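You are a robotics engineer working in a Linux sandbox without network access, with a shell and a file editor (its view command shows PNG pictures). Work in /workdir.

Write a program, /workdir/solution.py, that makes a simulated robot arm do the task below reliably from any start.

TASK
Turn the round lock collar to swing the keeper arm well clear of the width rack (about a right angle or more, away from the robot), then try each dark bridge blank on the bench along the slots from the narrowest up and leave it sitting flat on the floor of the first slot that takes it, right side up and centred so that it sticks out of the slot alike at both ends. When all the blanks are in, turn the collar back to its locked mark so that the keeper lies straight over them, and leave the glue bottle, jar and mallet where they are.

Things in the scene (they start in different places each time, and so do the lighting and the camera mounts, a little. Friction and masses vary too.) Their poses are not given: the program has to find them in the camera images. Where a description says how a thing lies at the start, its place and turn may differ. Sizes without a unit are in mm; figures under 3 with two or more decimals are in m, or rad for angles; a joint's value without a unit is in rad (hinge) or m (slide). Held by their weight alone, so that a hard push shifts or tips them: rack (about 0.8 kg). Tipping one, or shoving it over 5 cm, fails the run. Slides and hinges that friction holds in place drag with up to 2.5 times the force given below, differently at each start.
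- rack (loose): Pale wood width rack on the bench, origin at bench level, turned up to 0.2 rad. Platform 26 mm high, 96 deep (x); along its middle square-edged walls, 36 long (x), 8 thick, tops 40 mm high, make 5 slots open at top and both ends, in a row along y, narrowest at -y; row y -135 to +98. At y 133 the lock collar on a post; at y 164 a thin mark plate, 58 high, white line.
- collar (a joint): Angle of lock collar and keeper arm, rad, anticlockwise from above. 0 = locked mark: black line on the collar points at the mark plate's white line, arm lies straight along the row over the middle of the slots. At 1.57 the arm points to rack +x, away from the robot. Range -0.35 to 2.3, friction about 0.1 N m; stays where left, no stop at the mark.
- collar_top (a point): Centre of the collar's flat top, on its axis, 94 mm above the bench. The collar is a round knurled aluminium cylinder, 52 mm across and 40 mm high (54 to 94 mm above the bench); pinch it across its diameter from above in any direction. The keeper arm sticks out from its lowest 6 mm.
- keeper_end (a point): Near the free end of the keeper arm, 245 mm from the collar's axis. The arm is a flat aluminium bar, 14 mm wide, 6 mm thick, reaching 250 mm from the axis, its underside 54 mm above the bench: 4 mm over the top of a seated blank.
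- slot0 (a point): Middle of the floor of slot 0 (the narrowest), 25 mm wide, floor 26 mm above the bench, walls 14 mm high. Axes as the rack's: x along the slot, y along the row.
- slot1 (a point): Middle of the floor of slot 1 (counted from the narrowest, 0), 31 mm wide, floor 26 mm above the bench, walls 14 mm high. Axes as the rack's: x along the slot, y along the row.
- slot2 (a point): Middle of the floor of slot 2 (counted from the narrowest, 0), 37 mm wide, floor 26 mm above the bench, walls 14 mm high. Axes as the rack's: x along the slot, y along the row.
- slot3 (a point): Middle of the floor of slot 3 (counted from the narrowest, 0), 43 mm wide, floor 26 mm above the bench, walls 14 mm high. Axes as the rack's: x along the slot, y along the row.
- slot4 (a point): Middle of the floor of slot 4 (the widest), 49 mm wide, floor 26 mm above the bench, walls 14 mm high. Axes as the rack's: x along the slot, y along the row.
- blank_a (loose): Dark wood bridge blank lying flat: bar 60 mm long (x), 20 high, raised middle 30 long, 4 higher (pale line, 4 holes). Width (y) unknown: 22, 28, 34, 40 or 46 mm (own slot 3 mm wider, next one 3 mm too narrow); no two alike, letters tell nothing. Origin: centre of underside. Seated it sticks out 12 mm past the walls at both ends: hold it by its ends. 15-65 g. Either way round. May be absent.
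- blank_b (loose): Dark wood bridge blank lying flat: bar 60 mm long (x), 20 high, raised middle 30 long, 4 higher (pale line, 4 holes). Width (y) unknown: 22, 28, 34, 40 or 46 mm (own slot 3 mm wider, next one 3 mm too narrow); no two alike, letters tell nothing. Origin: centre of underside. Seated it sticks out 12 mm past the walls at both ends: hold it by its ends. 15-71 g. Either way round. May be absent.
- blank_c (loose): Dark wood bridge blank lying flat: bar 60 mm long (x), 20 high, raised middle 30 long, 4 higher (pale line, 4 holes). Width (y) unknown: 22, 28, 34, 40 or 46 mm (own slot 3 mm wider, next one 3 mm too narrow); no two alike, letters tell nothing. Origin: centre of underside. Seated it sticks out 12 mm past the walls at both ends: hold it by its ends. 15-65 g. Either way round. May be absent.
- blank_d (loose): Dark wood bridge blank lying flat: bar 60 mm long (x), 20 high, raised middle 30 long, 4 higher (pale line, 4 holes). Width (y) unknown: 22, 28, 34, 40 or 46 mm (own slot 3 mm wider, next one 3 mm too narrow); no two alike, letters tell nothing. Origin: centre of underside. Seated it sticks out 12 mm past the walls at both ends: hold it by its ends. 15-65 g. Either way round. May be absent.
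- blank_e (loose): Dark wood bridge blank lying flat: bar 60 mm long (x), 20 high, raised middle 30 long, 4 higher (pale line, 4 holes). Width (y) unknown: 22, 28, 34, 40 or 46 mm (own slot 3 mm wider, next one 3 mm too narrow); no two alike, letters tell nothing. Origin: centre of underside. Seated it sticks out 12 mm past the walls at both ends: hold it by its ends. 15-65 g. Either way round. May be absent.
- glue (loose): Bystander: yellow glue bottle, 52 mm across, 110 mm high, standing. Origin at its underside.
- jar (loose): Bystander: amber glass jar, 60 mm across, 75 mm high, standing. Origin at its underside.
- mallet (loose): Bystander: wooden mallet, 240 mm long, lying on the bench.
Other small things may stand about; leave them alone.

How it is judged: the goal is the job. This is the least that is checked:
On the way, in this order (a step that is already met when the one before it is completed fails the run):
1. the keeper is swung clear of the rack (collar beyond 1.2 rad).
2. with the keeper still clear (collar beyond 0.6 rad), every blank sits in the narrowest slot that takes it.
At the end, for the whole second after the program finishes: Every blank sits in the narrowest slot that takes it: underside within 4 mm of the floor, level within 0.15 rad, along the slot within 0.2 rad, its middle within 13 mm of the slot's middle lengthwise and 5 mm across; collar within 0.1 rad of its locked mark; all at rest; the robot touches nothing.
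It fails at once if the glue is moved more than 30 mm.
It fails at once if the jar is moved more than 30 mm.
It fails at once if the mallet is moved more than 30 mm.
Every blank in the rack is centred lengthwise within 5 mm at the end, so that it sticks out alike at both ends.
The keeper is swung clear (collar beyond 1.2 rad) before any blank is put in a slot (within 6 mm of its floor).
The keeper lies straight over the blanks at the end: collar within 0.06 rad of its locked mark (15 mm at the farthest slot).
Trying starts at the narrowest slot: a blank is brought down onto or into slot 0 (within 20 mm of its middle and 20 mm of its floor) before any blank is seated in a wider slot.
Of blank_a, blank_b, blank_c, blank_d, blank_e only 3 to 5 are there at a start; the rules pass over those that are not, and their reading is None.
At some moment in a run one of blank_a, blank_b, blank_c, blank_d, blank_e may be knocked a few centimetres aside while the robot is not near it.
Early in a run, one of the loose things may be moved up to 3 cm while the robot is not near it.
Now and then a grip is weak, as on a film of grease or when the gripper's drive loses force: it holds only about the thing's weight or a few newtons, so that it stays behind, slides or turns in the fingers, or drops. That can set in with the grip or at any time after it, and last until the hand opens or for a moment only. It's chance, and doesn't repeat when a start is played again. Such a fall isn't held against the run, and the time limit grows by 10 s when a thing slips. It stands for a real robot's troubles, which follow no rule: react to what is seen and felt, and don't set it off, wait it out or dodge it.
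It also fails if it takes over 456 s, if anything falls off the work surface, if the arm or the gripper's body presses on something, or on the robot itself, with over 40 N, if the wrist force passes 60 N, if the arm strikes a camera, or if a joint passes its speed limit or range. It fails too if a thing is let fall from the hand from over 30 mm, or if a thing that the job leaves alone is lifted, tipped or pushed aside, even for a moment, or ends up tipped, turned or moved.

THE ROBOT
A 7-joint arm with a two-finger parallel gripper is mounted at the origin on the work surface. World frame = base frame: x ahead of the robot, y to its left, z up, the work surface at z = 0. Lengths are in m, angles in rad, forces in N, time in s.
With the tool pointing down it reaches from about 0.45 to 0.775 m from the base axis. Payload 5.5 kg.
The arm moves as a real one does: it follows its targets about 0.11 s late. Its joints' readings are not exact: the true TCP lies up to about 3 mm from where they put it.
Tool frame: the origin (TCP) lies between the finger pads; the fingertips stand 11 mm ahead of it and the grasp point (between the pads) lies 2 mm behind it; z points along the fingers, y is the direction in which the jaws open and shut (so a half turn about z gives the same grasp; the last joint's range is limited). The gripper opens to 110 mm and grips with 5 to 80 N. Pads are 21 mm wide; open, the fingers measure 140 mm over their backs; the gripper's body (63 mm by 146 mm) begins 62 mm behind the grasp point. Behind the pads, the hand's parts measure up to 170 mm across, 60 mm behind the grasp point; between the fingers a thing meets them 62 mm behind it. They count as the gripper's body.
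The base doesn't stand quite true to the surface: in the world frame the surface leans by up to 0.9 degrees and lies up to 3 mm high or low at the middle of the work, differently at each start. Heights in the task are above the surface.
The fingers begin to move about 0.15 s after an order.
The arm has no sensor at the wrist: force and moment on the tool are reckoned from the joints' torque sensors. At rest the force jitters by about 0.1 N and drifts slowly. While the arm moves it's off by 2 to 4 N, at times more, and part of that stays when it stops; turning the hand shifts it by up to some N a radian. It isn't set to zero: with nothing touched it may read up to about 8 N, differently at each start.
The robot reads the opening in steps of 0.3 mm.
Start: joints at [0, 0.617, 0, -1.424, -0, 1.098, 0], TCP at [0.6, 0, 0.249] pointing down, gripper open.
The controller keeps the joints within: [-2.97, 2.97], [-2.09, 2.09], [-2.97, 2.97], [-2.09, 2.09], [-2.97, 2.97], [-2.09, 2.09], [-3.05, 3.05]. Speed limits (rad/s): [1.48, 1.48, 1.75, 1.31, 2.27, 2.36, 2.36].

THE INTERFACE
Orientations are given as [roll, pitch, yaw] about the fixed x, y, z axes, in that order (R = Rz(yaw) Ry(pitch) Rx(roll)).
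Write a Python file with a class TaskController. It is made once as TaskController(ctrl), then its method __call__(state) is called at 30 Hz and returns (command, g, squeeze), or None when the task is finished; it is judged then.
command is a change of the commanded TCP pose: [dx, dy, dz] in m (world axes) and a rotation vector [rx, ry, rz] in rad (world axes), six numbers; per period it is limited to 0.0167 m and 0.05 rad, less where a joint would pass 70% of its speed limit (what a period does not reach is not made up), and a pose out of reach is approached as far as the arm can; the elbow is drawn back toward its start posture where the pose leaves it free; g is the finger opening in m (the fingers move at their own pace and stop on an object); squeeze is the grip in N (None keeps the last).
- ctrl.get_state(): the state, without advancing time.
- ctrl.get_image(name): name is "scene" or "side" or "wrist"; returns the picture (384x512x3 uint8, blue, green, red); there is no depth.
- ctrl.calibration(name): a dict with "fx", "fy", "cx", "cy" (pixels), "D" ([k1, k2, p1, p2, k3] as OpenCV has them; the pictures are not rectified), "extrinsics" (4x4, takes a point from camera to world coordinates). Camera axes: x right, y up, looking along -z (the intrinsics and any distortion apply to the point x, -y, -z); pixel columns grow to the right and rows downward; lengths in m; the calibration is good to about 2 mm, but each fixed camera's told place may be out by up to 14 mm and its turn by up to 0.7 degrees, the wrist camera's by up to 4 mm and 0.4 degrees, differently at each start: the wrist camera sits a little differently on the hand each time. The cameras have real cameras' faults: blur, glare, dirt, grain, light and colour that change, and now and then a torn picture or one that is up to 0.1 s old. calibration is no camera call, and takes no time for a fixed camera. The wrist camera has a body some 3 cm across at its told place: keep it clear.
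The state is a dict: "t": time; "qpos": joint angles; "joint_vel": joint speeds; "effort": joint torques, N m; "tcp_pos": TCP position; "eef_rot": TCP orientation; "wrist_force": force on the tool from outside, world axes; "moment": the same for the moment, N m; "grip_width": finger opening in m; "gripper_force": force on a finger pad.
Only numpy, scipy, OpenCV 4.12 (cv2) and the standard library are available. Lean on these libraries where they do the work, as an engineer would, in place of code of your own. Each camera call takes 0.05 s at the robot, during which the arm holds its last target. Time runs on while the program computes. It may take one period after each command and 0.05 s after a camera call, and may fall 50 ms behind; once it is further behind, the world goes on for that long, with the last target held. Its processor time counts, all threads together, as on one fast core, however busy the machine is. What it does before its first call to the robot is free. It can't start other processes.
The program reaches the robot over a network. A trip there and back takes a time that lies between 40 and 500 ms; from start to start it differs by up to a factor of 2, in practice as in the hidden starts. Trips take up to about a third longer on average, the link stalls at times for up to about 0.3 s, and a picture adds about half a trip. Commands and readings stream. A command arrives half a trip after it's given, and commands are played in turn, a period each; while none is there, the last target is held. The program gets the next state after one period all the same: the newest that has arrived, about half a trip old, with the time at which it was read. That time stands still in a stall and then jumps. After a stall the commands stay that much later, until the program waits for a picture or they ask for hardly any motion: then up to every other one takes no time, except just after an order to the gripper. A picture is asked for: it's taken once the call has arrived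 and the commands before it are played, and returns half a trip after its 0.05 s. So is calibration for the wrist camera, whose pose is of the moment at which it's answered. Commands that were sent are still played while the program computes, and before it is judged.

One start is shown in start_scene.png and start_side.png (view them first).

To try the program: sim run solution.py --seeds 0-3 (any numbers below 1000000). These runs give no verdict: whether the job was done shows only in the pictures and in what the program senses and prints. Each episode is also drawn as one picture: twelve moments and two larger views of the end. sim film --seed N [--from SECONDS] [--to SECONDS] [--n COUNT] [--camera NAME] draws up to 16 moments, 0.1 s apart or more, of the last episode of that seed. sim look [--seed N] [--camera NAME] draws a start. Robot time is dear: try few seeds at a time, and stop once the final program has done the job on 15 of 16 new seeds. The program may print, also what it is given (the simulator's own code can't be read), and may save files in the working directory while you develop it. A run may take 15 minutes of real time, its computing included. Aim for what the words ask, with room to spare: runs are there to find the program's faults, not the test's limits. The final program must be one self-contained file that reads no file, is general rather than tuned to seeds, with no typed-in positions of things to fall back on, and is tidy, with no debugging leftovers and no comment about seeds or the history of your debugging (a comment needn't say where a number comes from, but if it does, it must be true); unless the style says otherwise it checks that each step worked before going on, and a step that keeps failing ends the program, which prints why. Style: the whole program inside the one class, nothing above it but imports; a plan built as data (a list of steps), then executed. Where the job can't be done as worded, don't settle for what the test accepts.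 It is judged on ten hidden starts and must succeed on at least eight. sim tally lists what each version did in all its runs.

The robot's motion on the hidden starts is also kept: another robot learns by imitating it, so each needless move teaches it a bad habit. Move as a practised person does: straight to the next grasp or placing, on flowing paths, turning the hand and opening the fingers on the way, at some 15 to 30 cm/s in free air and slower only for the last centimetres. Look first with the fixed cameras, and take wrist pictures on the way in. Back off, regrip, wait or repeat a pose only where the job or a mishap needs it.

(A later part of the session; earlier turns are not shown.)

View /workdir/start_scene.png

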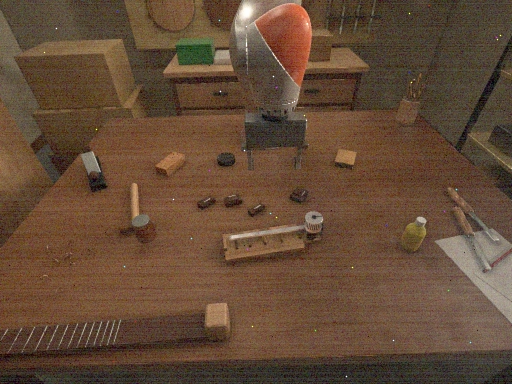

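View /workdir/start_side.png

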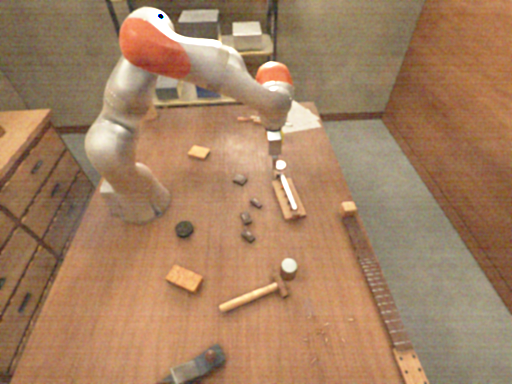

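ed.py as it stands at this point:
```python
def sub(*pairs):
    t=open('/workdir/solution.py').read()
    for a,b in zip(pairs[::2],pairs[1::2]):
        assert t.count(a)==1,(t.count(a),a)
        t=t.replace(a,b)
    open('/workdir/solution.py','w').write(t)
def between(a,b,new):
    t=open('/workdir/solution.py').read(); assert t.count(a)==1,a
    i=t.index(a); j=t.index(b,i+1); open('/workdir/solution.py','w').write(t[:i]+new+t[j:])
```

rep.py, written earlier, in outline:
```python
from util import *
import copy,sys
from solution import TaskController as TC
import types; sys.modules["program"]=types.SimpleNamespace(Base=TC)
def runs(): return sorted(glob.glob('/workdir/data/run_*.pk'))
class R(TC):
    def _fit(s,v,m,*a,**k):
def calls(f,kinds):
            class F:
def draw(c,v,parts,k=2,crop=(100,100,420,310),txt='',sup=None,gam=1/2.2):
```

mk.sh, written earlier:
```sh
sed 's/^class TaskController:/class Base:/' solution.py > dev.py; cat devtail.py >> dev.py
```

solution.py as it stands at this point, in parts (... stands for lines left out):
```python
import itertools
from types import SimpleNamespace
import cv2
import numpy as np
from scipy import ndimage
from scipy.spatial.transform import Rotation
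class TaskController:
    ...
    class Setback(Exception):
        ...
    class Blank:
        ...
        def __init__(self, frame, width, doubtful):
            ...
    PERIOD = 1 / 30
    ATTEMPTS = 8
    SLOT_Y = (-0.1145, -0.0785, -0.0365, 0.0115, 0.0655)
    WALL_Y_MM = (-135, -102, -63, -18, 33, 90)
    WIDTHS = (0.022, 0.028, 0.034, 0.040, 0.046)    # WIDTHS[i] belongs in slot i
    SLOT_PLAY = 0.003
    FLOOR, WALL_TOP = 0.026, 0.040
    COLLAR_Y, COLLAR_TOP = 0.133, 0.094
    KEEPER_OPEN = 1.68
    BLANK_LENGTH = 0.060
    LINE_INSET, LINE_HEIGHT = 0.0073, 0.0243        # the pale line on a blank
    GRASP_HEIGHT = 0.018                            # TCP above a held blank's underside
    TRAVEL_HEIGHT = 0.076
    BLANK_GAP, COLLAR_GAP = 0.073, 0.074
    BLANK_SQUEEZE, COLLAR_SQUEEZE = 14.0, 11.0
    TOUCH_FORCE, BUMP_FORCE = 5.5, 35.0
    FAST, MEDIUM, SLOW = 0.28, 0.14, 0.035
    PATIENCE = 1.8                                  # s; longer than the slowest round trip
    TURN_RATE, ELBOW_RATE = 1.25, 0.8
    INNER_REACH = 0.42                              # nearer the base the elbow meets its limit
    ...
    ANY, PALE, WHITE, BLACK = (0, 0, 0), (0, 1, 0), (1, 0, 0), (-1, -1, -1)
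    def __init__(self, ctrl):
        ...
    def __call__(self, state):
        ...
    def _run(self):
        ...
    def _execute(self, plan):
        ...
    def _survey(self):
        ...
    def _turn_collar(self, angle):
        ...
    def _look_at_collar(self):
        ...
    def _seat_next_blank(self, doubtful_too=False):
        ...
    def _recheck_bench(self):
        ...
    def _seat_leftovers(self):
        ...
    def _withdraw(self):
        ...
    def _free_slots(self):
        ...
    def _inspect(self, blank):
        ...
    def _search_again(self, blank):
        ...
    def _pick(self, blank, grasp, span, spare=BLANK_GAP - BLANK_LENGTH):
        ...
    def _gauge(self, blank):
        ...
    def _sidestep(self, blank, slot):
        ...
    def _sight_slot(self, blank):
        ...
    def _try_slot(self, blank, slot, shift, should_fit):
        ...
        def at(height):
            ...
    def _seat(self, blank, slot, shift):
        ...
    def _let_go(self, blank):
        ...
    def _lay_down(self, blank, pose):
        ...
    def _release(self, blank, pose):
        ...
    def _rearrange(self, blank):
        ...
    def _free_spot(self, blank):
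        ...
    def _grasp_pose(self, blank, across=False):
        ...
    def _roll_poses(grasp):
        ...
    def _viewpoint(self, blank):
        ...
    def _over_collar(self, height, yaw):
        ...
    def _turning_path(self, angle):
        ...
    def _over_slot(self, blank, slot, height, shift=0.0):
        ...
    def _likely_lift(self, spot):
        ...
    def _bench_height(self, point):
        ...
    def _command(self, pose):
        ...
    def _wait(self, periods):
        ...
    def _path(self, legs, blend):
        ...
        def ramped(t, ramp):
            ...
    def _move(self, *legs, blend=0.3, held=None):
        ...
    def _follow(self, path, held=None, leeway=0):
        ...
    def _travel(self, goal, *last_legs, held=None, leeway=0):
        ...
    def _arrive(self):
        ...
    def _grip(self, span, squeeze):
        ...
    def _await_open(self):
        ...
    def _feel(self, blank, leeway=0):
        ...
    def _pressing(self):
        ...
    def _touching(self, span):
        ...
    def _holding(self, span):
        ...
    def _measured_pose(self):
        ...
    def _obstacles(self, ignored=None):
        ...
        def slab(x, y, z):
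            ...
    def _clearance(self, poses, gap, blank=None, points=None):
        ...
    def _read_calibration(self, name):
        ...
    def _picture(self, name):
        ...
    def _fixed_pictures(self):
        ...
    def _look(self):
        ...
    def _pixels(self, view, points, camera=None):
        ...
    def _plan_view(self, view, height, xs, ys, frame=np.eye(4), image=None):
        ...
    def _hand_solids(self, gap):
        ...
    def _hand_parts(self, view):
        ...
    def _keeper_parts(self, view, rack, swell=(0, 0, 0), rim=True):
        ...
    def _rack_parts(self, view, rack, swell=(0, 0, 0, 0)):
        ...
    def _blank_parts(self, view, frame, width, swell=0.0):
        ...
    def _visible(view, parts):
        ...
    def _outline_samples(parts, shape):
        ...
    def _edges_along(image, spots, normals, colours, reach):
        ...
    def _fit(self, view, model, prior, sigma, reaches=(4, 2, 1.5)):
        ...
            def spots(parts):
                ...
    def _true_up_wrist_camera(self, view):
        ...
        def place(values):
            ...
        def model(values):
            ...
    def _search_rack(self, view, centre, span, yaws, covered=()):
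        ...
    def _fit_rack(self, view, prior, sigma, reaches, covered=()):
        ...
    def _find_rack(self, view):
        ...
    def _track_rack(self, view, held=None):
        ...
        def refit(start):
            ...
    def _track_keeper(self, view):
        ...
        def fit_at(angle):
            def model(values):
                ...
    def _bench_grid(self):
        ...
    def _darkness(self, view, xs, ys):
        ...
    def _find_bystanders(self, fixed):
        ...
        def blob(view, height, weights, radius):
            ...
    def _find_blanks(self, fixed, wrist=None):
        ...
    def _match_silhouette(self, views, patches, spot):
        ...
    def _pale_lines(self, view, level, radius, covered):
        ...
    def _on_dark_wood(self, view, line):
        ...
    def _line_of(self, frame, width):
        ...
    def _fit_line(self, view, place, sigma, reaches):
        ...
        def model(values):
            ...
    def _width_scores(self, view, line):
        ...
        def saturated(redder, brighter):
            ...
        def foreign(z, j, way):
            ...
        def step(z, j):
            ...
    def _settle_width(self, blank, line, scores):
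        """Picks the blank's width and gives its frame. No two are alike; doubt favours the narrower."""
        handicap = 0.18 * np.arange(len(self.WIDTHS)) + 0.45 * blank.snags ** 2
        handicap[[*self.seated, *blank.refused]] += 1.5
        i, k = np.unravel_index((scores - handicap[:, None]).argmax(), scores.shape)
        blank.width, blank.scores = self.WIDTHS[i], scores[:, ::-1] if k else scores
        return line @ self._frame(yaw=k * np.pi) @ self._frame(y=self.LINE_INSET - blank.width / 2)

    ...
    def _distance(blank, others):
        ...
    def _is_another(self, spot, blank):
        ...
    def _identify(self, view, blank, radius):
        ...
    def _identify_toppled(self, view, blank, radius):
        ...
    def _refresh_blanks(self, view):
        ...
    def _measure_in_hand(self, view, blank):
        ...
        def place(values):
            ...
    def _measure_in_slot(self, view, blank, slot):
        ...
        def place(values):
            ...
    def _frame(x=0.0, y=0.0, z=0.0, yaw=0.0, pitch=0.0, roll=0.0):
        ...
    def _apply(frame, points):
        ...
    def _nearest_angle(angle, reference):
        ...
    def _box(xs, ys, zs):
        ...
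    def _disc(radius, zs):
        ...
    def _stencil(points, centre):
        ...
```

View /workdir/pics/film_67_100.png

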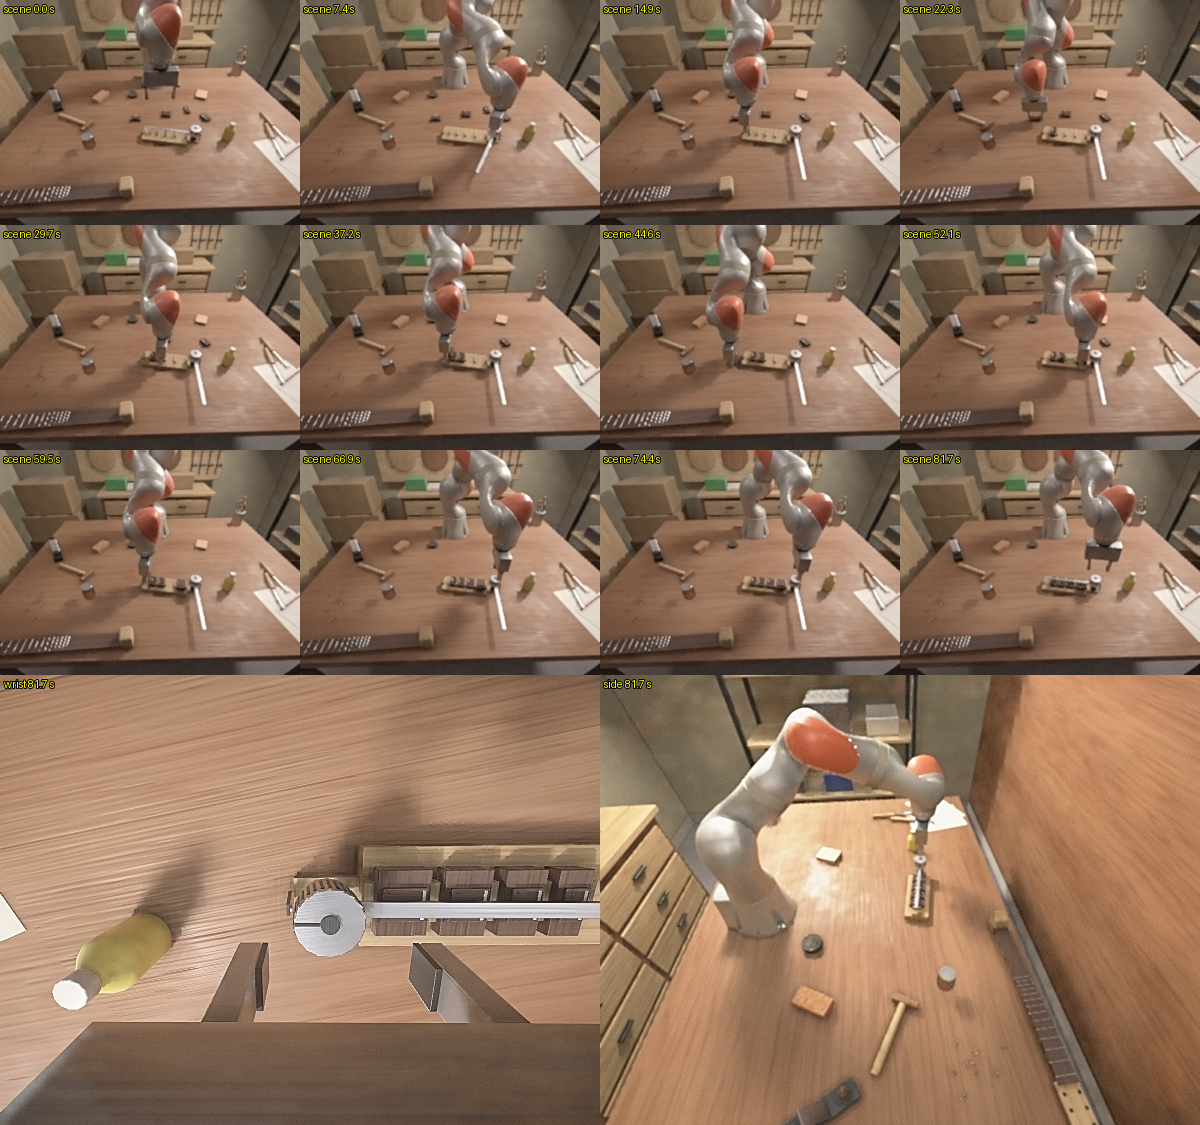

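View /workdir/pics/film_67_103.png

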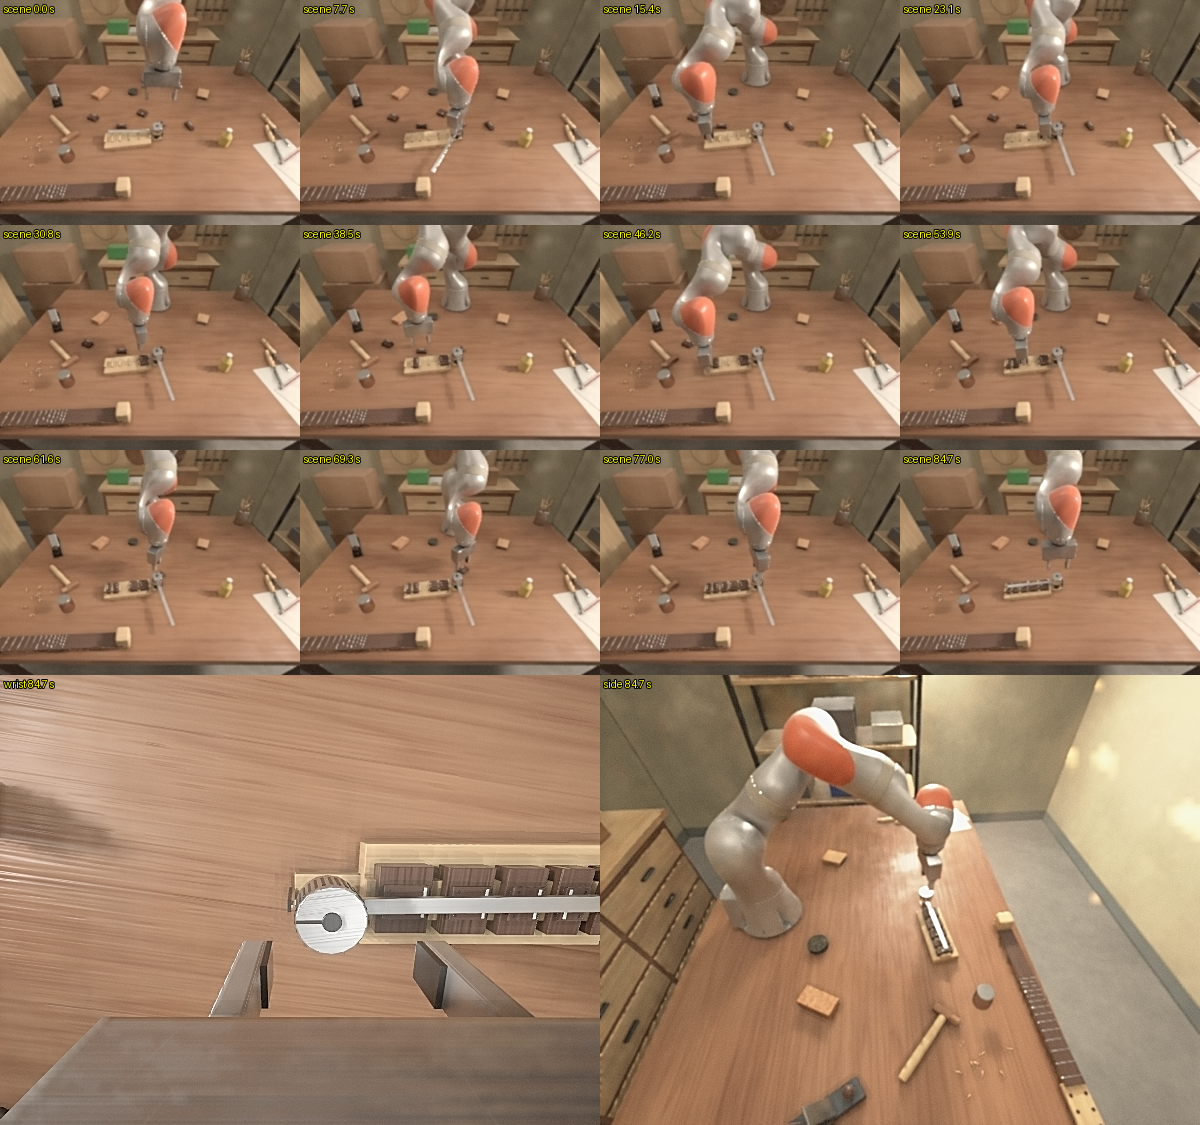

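```bash
cd /workdir && cat > e.py <<'E'
from ed import *
between("        handicap = 0.18 * np","        blank.width, blank.scores =",'''        handicap = 0.45 * blank.snags ** 2
        handicap[[*self.seated, *blank.refused]] += 1.5
        merits = scores - handicap[:, None]
        i, k = np.unravel_index(merits.argmax(), merits.shape)
        if i and merits[i - 1, k] > merits[i, k] - 0.2:
            i -= 1
''')
E
python3 e.py; cat > t29.py <<'E'
from rep import *
import time
R=[]
for f in (sorted(glob.glob('r3/*.pk'))+runs())[-20:]:
    for c,v,w,a,t in calls(f,('rack',)):
        if not a: continue
        r0=c.rack.copy(); t0=time.time(); c._track_rack(v,*a); R.append((len(c.seated),len(c.fits),c.fits[0].wall_score,c.fits[0].plain_score,time.time()-t0,np.hypot(*(c.rack-c.fits[0].values)[:2])*1e3))
R=np.array(R)
for n in range(5): print(n,np.sort(R[R[:,0]==n,2]),R[R[:,0]==n,4].max(),R[R[:,0]==n,5].max())
E
python3 t29.py; sh mk.sh; mv data/run_* r3/; sim run dev.py --seeds 100
```

```text
0 [0.34 0.43 0.44 0.46 0.46 0.46 0.47 0.48 0.48 0.48 0.48 0.48 0.49 0.5  0.51 0.51 0.51 0.53 0.56 0.58] 0.380143404006958 0.0
1 [0.45 0.45 0.47 0.48 0.5  0.5  0.51 0.53 0.53 0.53 0.53 0.54 0.54 0.54 0.54 0.54 0.55 0.55 0.56 0.57 0.57 0.59] 0.373410701751709 0.0
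2 [0.41 0.44 0.49 0.49 0.5  0.5  0.51 0.52 0.53 0.53 0.54 0.54 0.55 0.55 0.57 0.57 0.58 0.61 0.83] 0.37909626960754395 0.0
3 [0.52 0.53 0.53 0.55 0.57 0.58 0.58 0.58 0.65 0.67 0.8 ] 0.38007235527038574 0.0
4 [0.12 0.32 0.4  0.43 0.54 0.64 0.73] 0.3965432643890381 0.0
seed 100: ran (91.06 s, 2.73 s of it while the program computed)
  peaks (forces smoothed over 0.04 s; joint_speed as a share of its limit): {'wrist_N': 24.95, 'joint_speed': 0.57}
  printed:
      4.5   rack d [-1.2  0.2 -0.3 -1.6 -0.   0.1  0.3] abs [-0.8  0.4 -1.4] 0.8
      4.5   keeper -0.045 [ 0.  -0.5]
      8.2   keeper 1.682 [-0.1  0.1]
     11.3 identify True [ 0.4272  0.2032 -0.0008] 0.028 -> 0.028 0.0 (1.9, 0.93)
     11.3 identify True [ 0.4811  0.2928 -0.001 ] 0.04 -> 0.04 0.0 (2.07, 0.19)
    13.6 s, seat blank 1: the grip has gone weak
     15.3 identify True [ 0.4273  0.2033 -0.0008] 0.028 -> 0.028 0.0 (1.7, 0.85)
     15.3 identify True [ 0.4806  0.2928 -0.001 ] 0.04 -> 0.04 0.0 (2.46, 1.09)
     19.0   in hand True 0.028 [  0.   -0.  -18.1] [ -0.3   0.4 -17.4] (2.63, 0.88)
     19.0   rack d [ 0.1 -0.3  0.4 -2.8  0.4  0.3  0. ] abs [-0.4  0.8 -1.1] 0.74
     20.3   try 0 0.0 False False [15.5]
     21.8   try 1 0.0 True True [0.1]
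     22.9   in slot 1 [-0.6  0.7] fz 1.1
     25.4 identify True [ 0.4784 -0.133  -0.    ] 0.028 -> 0.034 0.0 (1.75, 0.41)
     28.9   in hand True 0.034 [  0.   0. -18.] [ -0.3   0.3 -18. ] (2.79, 0.49)
     28.9   rack d [ 0.1  0.2 -0.1  1.7  0.1  0.   0. ] abs [-0.5  0.9 -1.1] 0.73
     30.1   try 0 -0.0 False False [22.4]
     32.3   try 2 0.0 True True [0.2]
     33.5   in slot 2 [-0.6  0.4] fz 1.6
     36.0 identify True [ 0.4381  0.0555 -0.0003] 0.04 -> 0.04 0.0 (1.36, 0.16)
     39.6   in hand True 0.04 [  0.    0.1 -18.1] [ -0.3   0.  -18.6] (2.13, 0.01)
     39.6   rack d [ 0.   0.  -0.  -0.   0.2  0.   0. ] abs [-0.5  1.1 -1.1] 0.84
     40.5   try 0 -0.0025 False False [23.1]
     43.1   try 3 0.0 True True [0.2]
     44.4   in slot 3 None fz 1.5
     45.4   in slot 3 None fz 0.8
     46.4   in slot 3 None fz 0.6
    46.4 s, seat blank 3: the blank does not sit properly in slot 3
     47.7 identify False [0.6339 0.059  0.0325] 0.04 -> 0.04 0.033 (2.13, 0.01)
     48.4 identify False [0.6339 0.059  0.0325] 0.04 -> 0.04 0.033 (2.13, 0.01)
     48.4 toppled True [0.6337 0.0604 0.0325] 0.033
     48.4 rearrange False 0.033 [0.0139]
     53.9 identify True [ 0.4832  0.0398 -0.0003] 0.04 -> 0.046 0.0 (1.17, 0.37)
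     57.1   in hand True 0.046 [  0.   -0.  -18.1] [ -0.3   0.1 -17.9] (1.93, 0.58)
     57.1   rack d [-1.3  0.6  0.1 -4.9  2.   0.3 10.8] abs [-0.4  3.1 -0.8] 0.49
     58.3   try 3 0.0 False False [19.0]
     59.9   try 4 0.0 True True [1.3]
     61.0   in slot 4 [-0.8  0.9] fz 2.2
     63.3 identify True [0.4792 0.2925 0.    ] 0.04 -> 0.04 0.0 (1.61, 0.85)
     67.1   in hand True 0.04 [ -0.   -0.  -18.1] [ -0.3   0.2 -18.1] (2.62, 1.17)
     67.1   rack d [ 1.1 -0.5 -0.   4.7  0.1  0.1  0. ] abs [-0.4  3.2 -0.7] 0.85
     67.8   try 0 -0.0025 False False [21.9]
     70.4   try 3 0.0 True True [-0.5]
     71.6   in slot 3 [-0.7  0.4] fz 0.6
     79.5 identify False [ 0.554  -0.438  -0.0002] 0.022 -> 0.022 0.0 None
     80.3 identify False [ 0.554  -0.438  -0.0002] 0.022 -> 0.022 0.0 None
     83.9   rack d [-2.8  1.4 -0.  -9.8  0.   0.  -1.6] abs [-0.4  3.2 -0.7] 0.78
     83.9   keeper 1.693 [ 0.4 -0.3]
     87.6   keeper -0.001 [ 0.7 -0.9]
     87.6   rack d [ 1.3  0.2 -0.  11.  -0.   0.  -8.9] abs [-0.4  3.2 -0.7] 0.75
    done: slots [1, 2, 3, 4] filled, collar at -0.009 rad
    saved data/run_1799224524.00.pk
seed 100 drawn, picture: /workdir/pics/film_68_100.png
1 run
```

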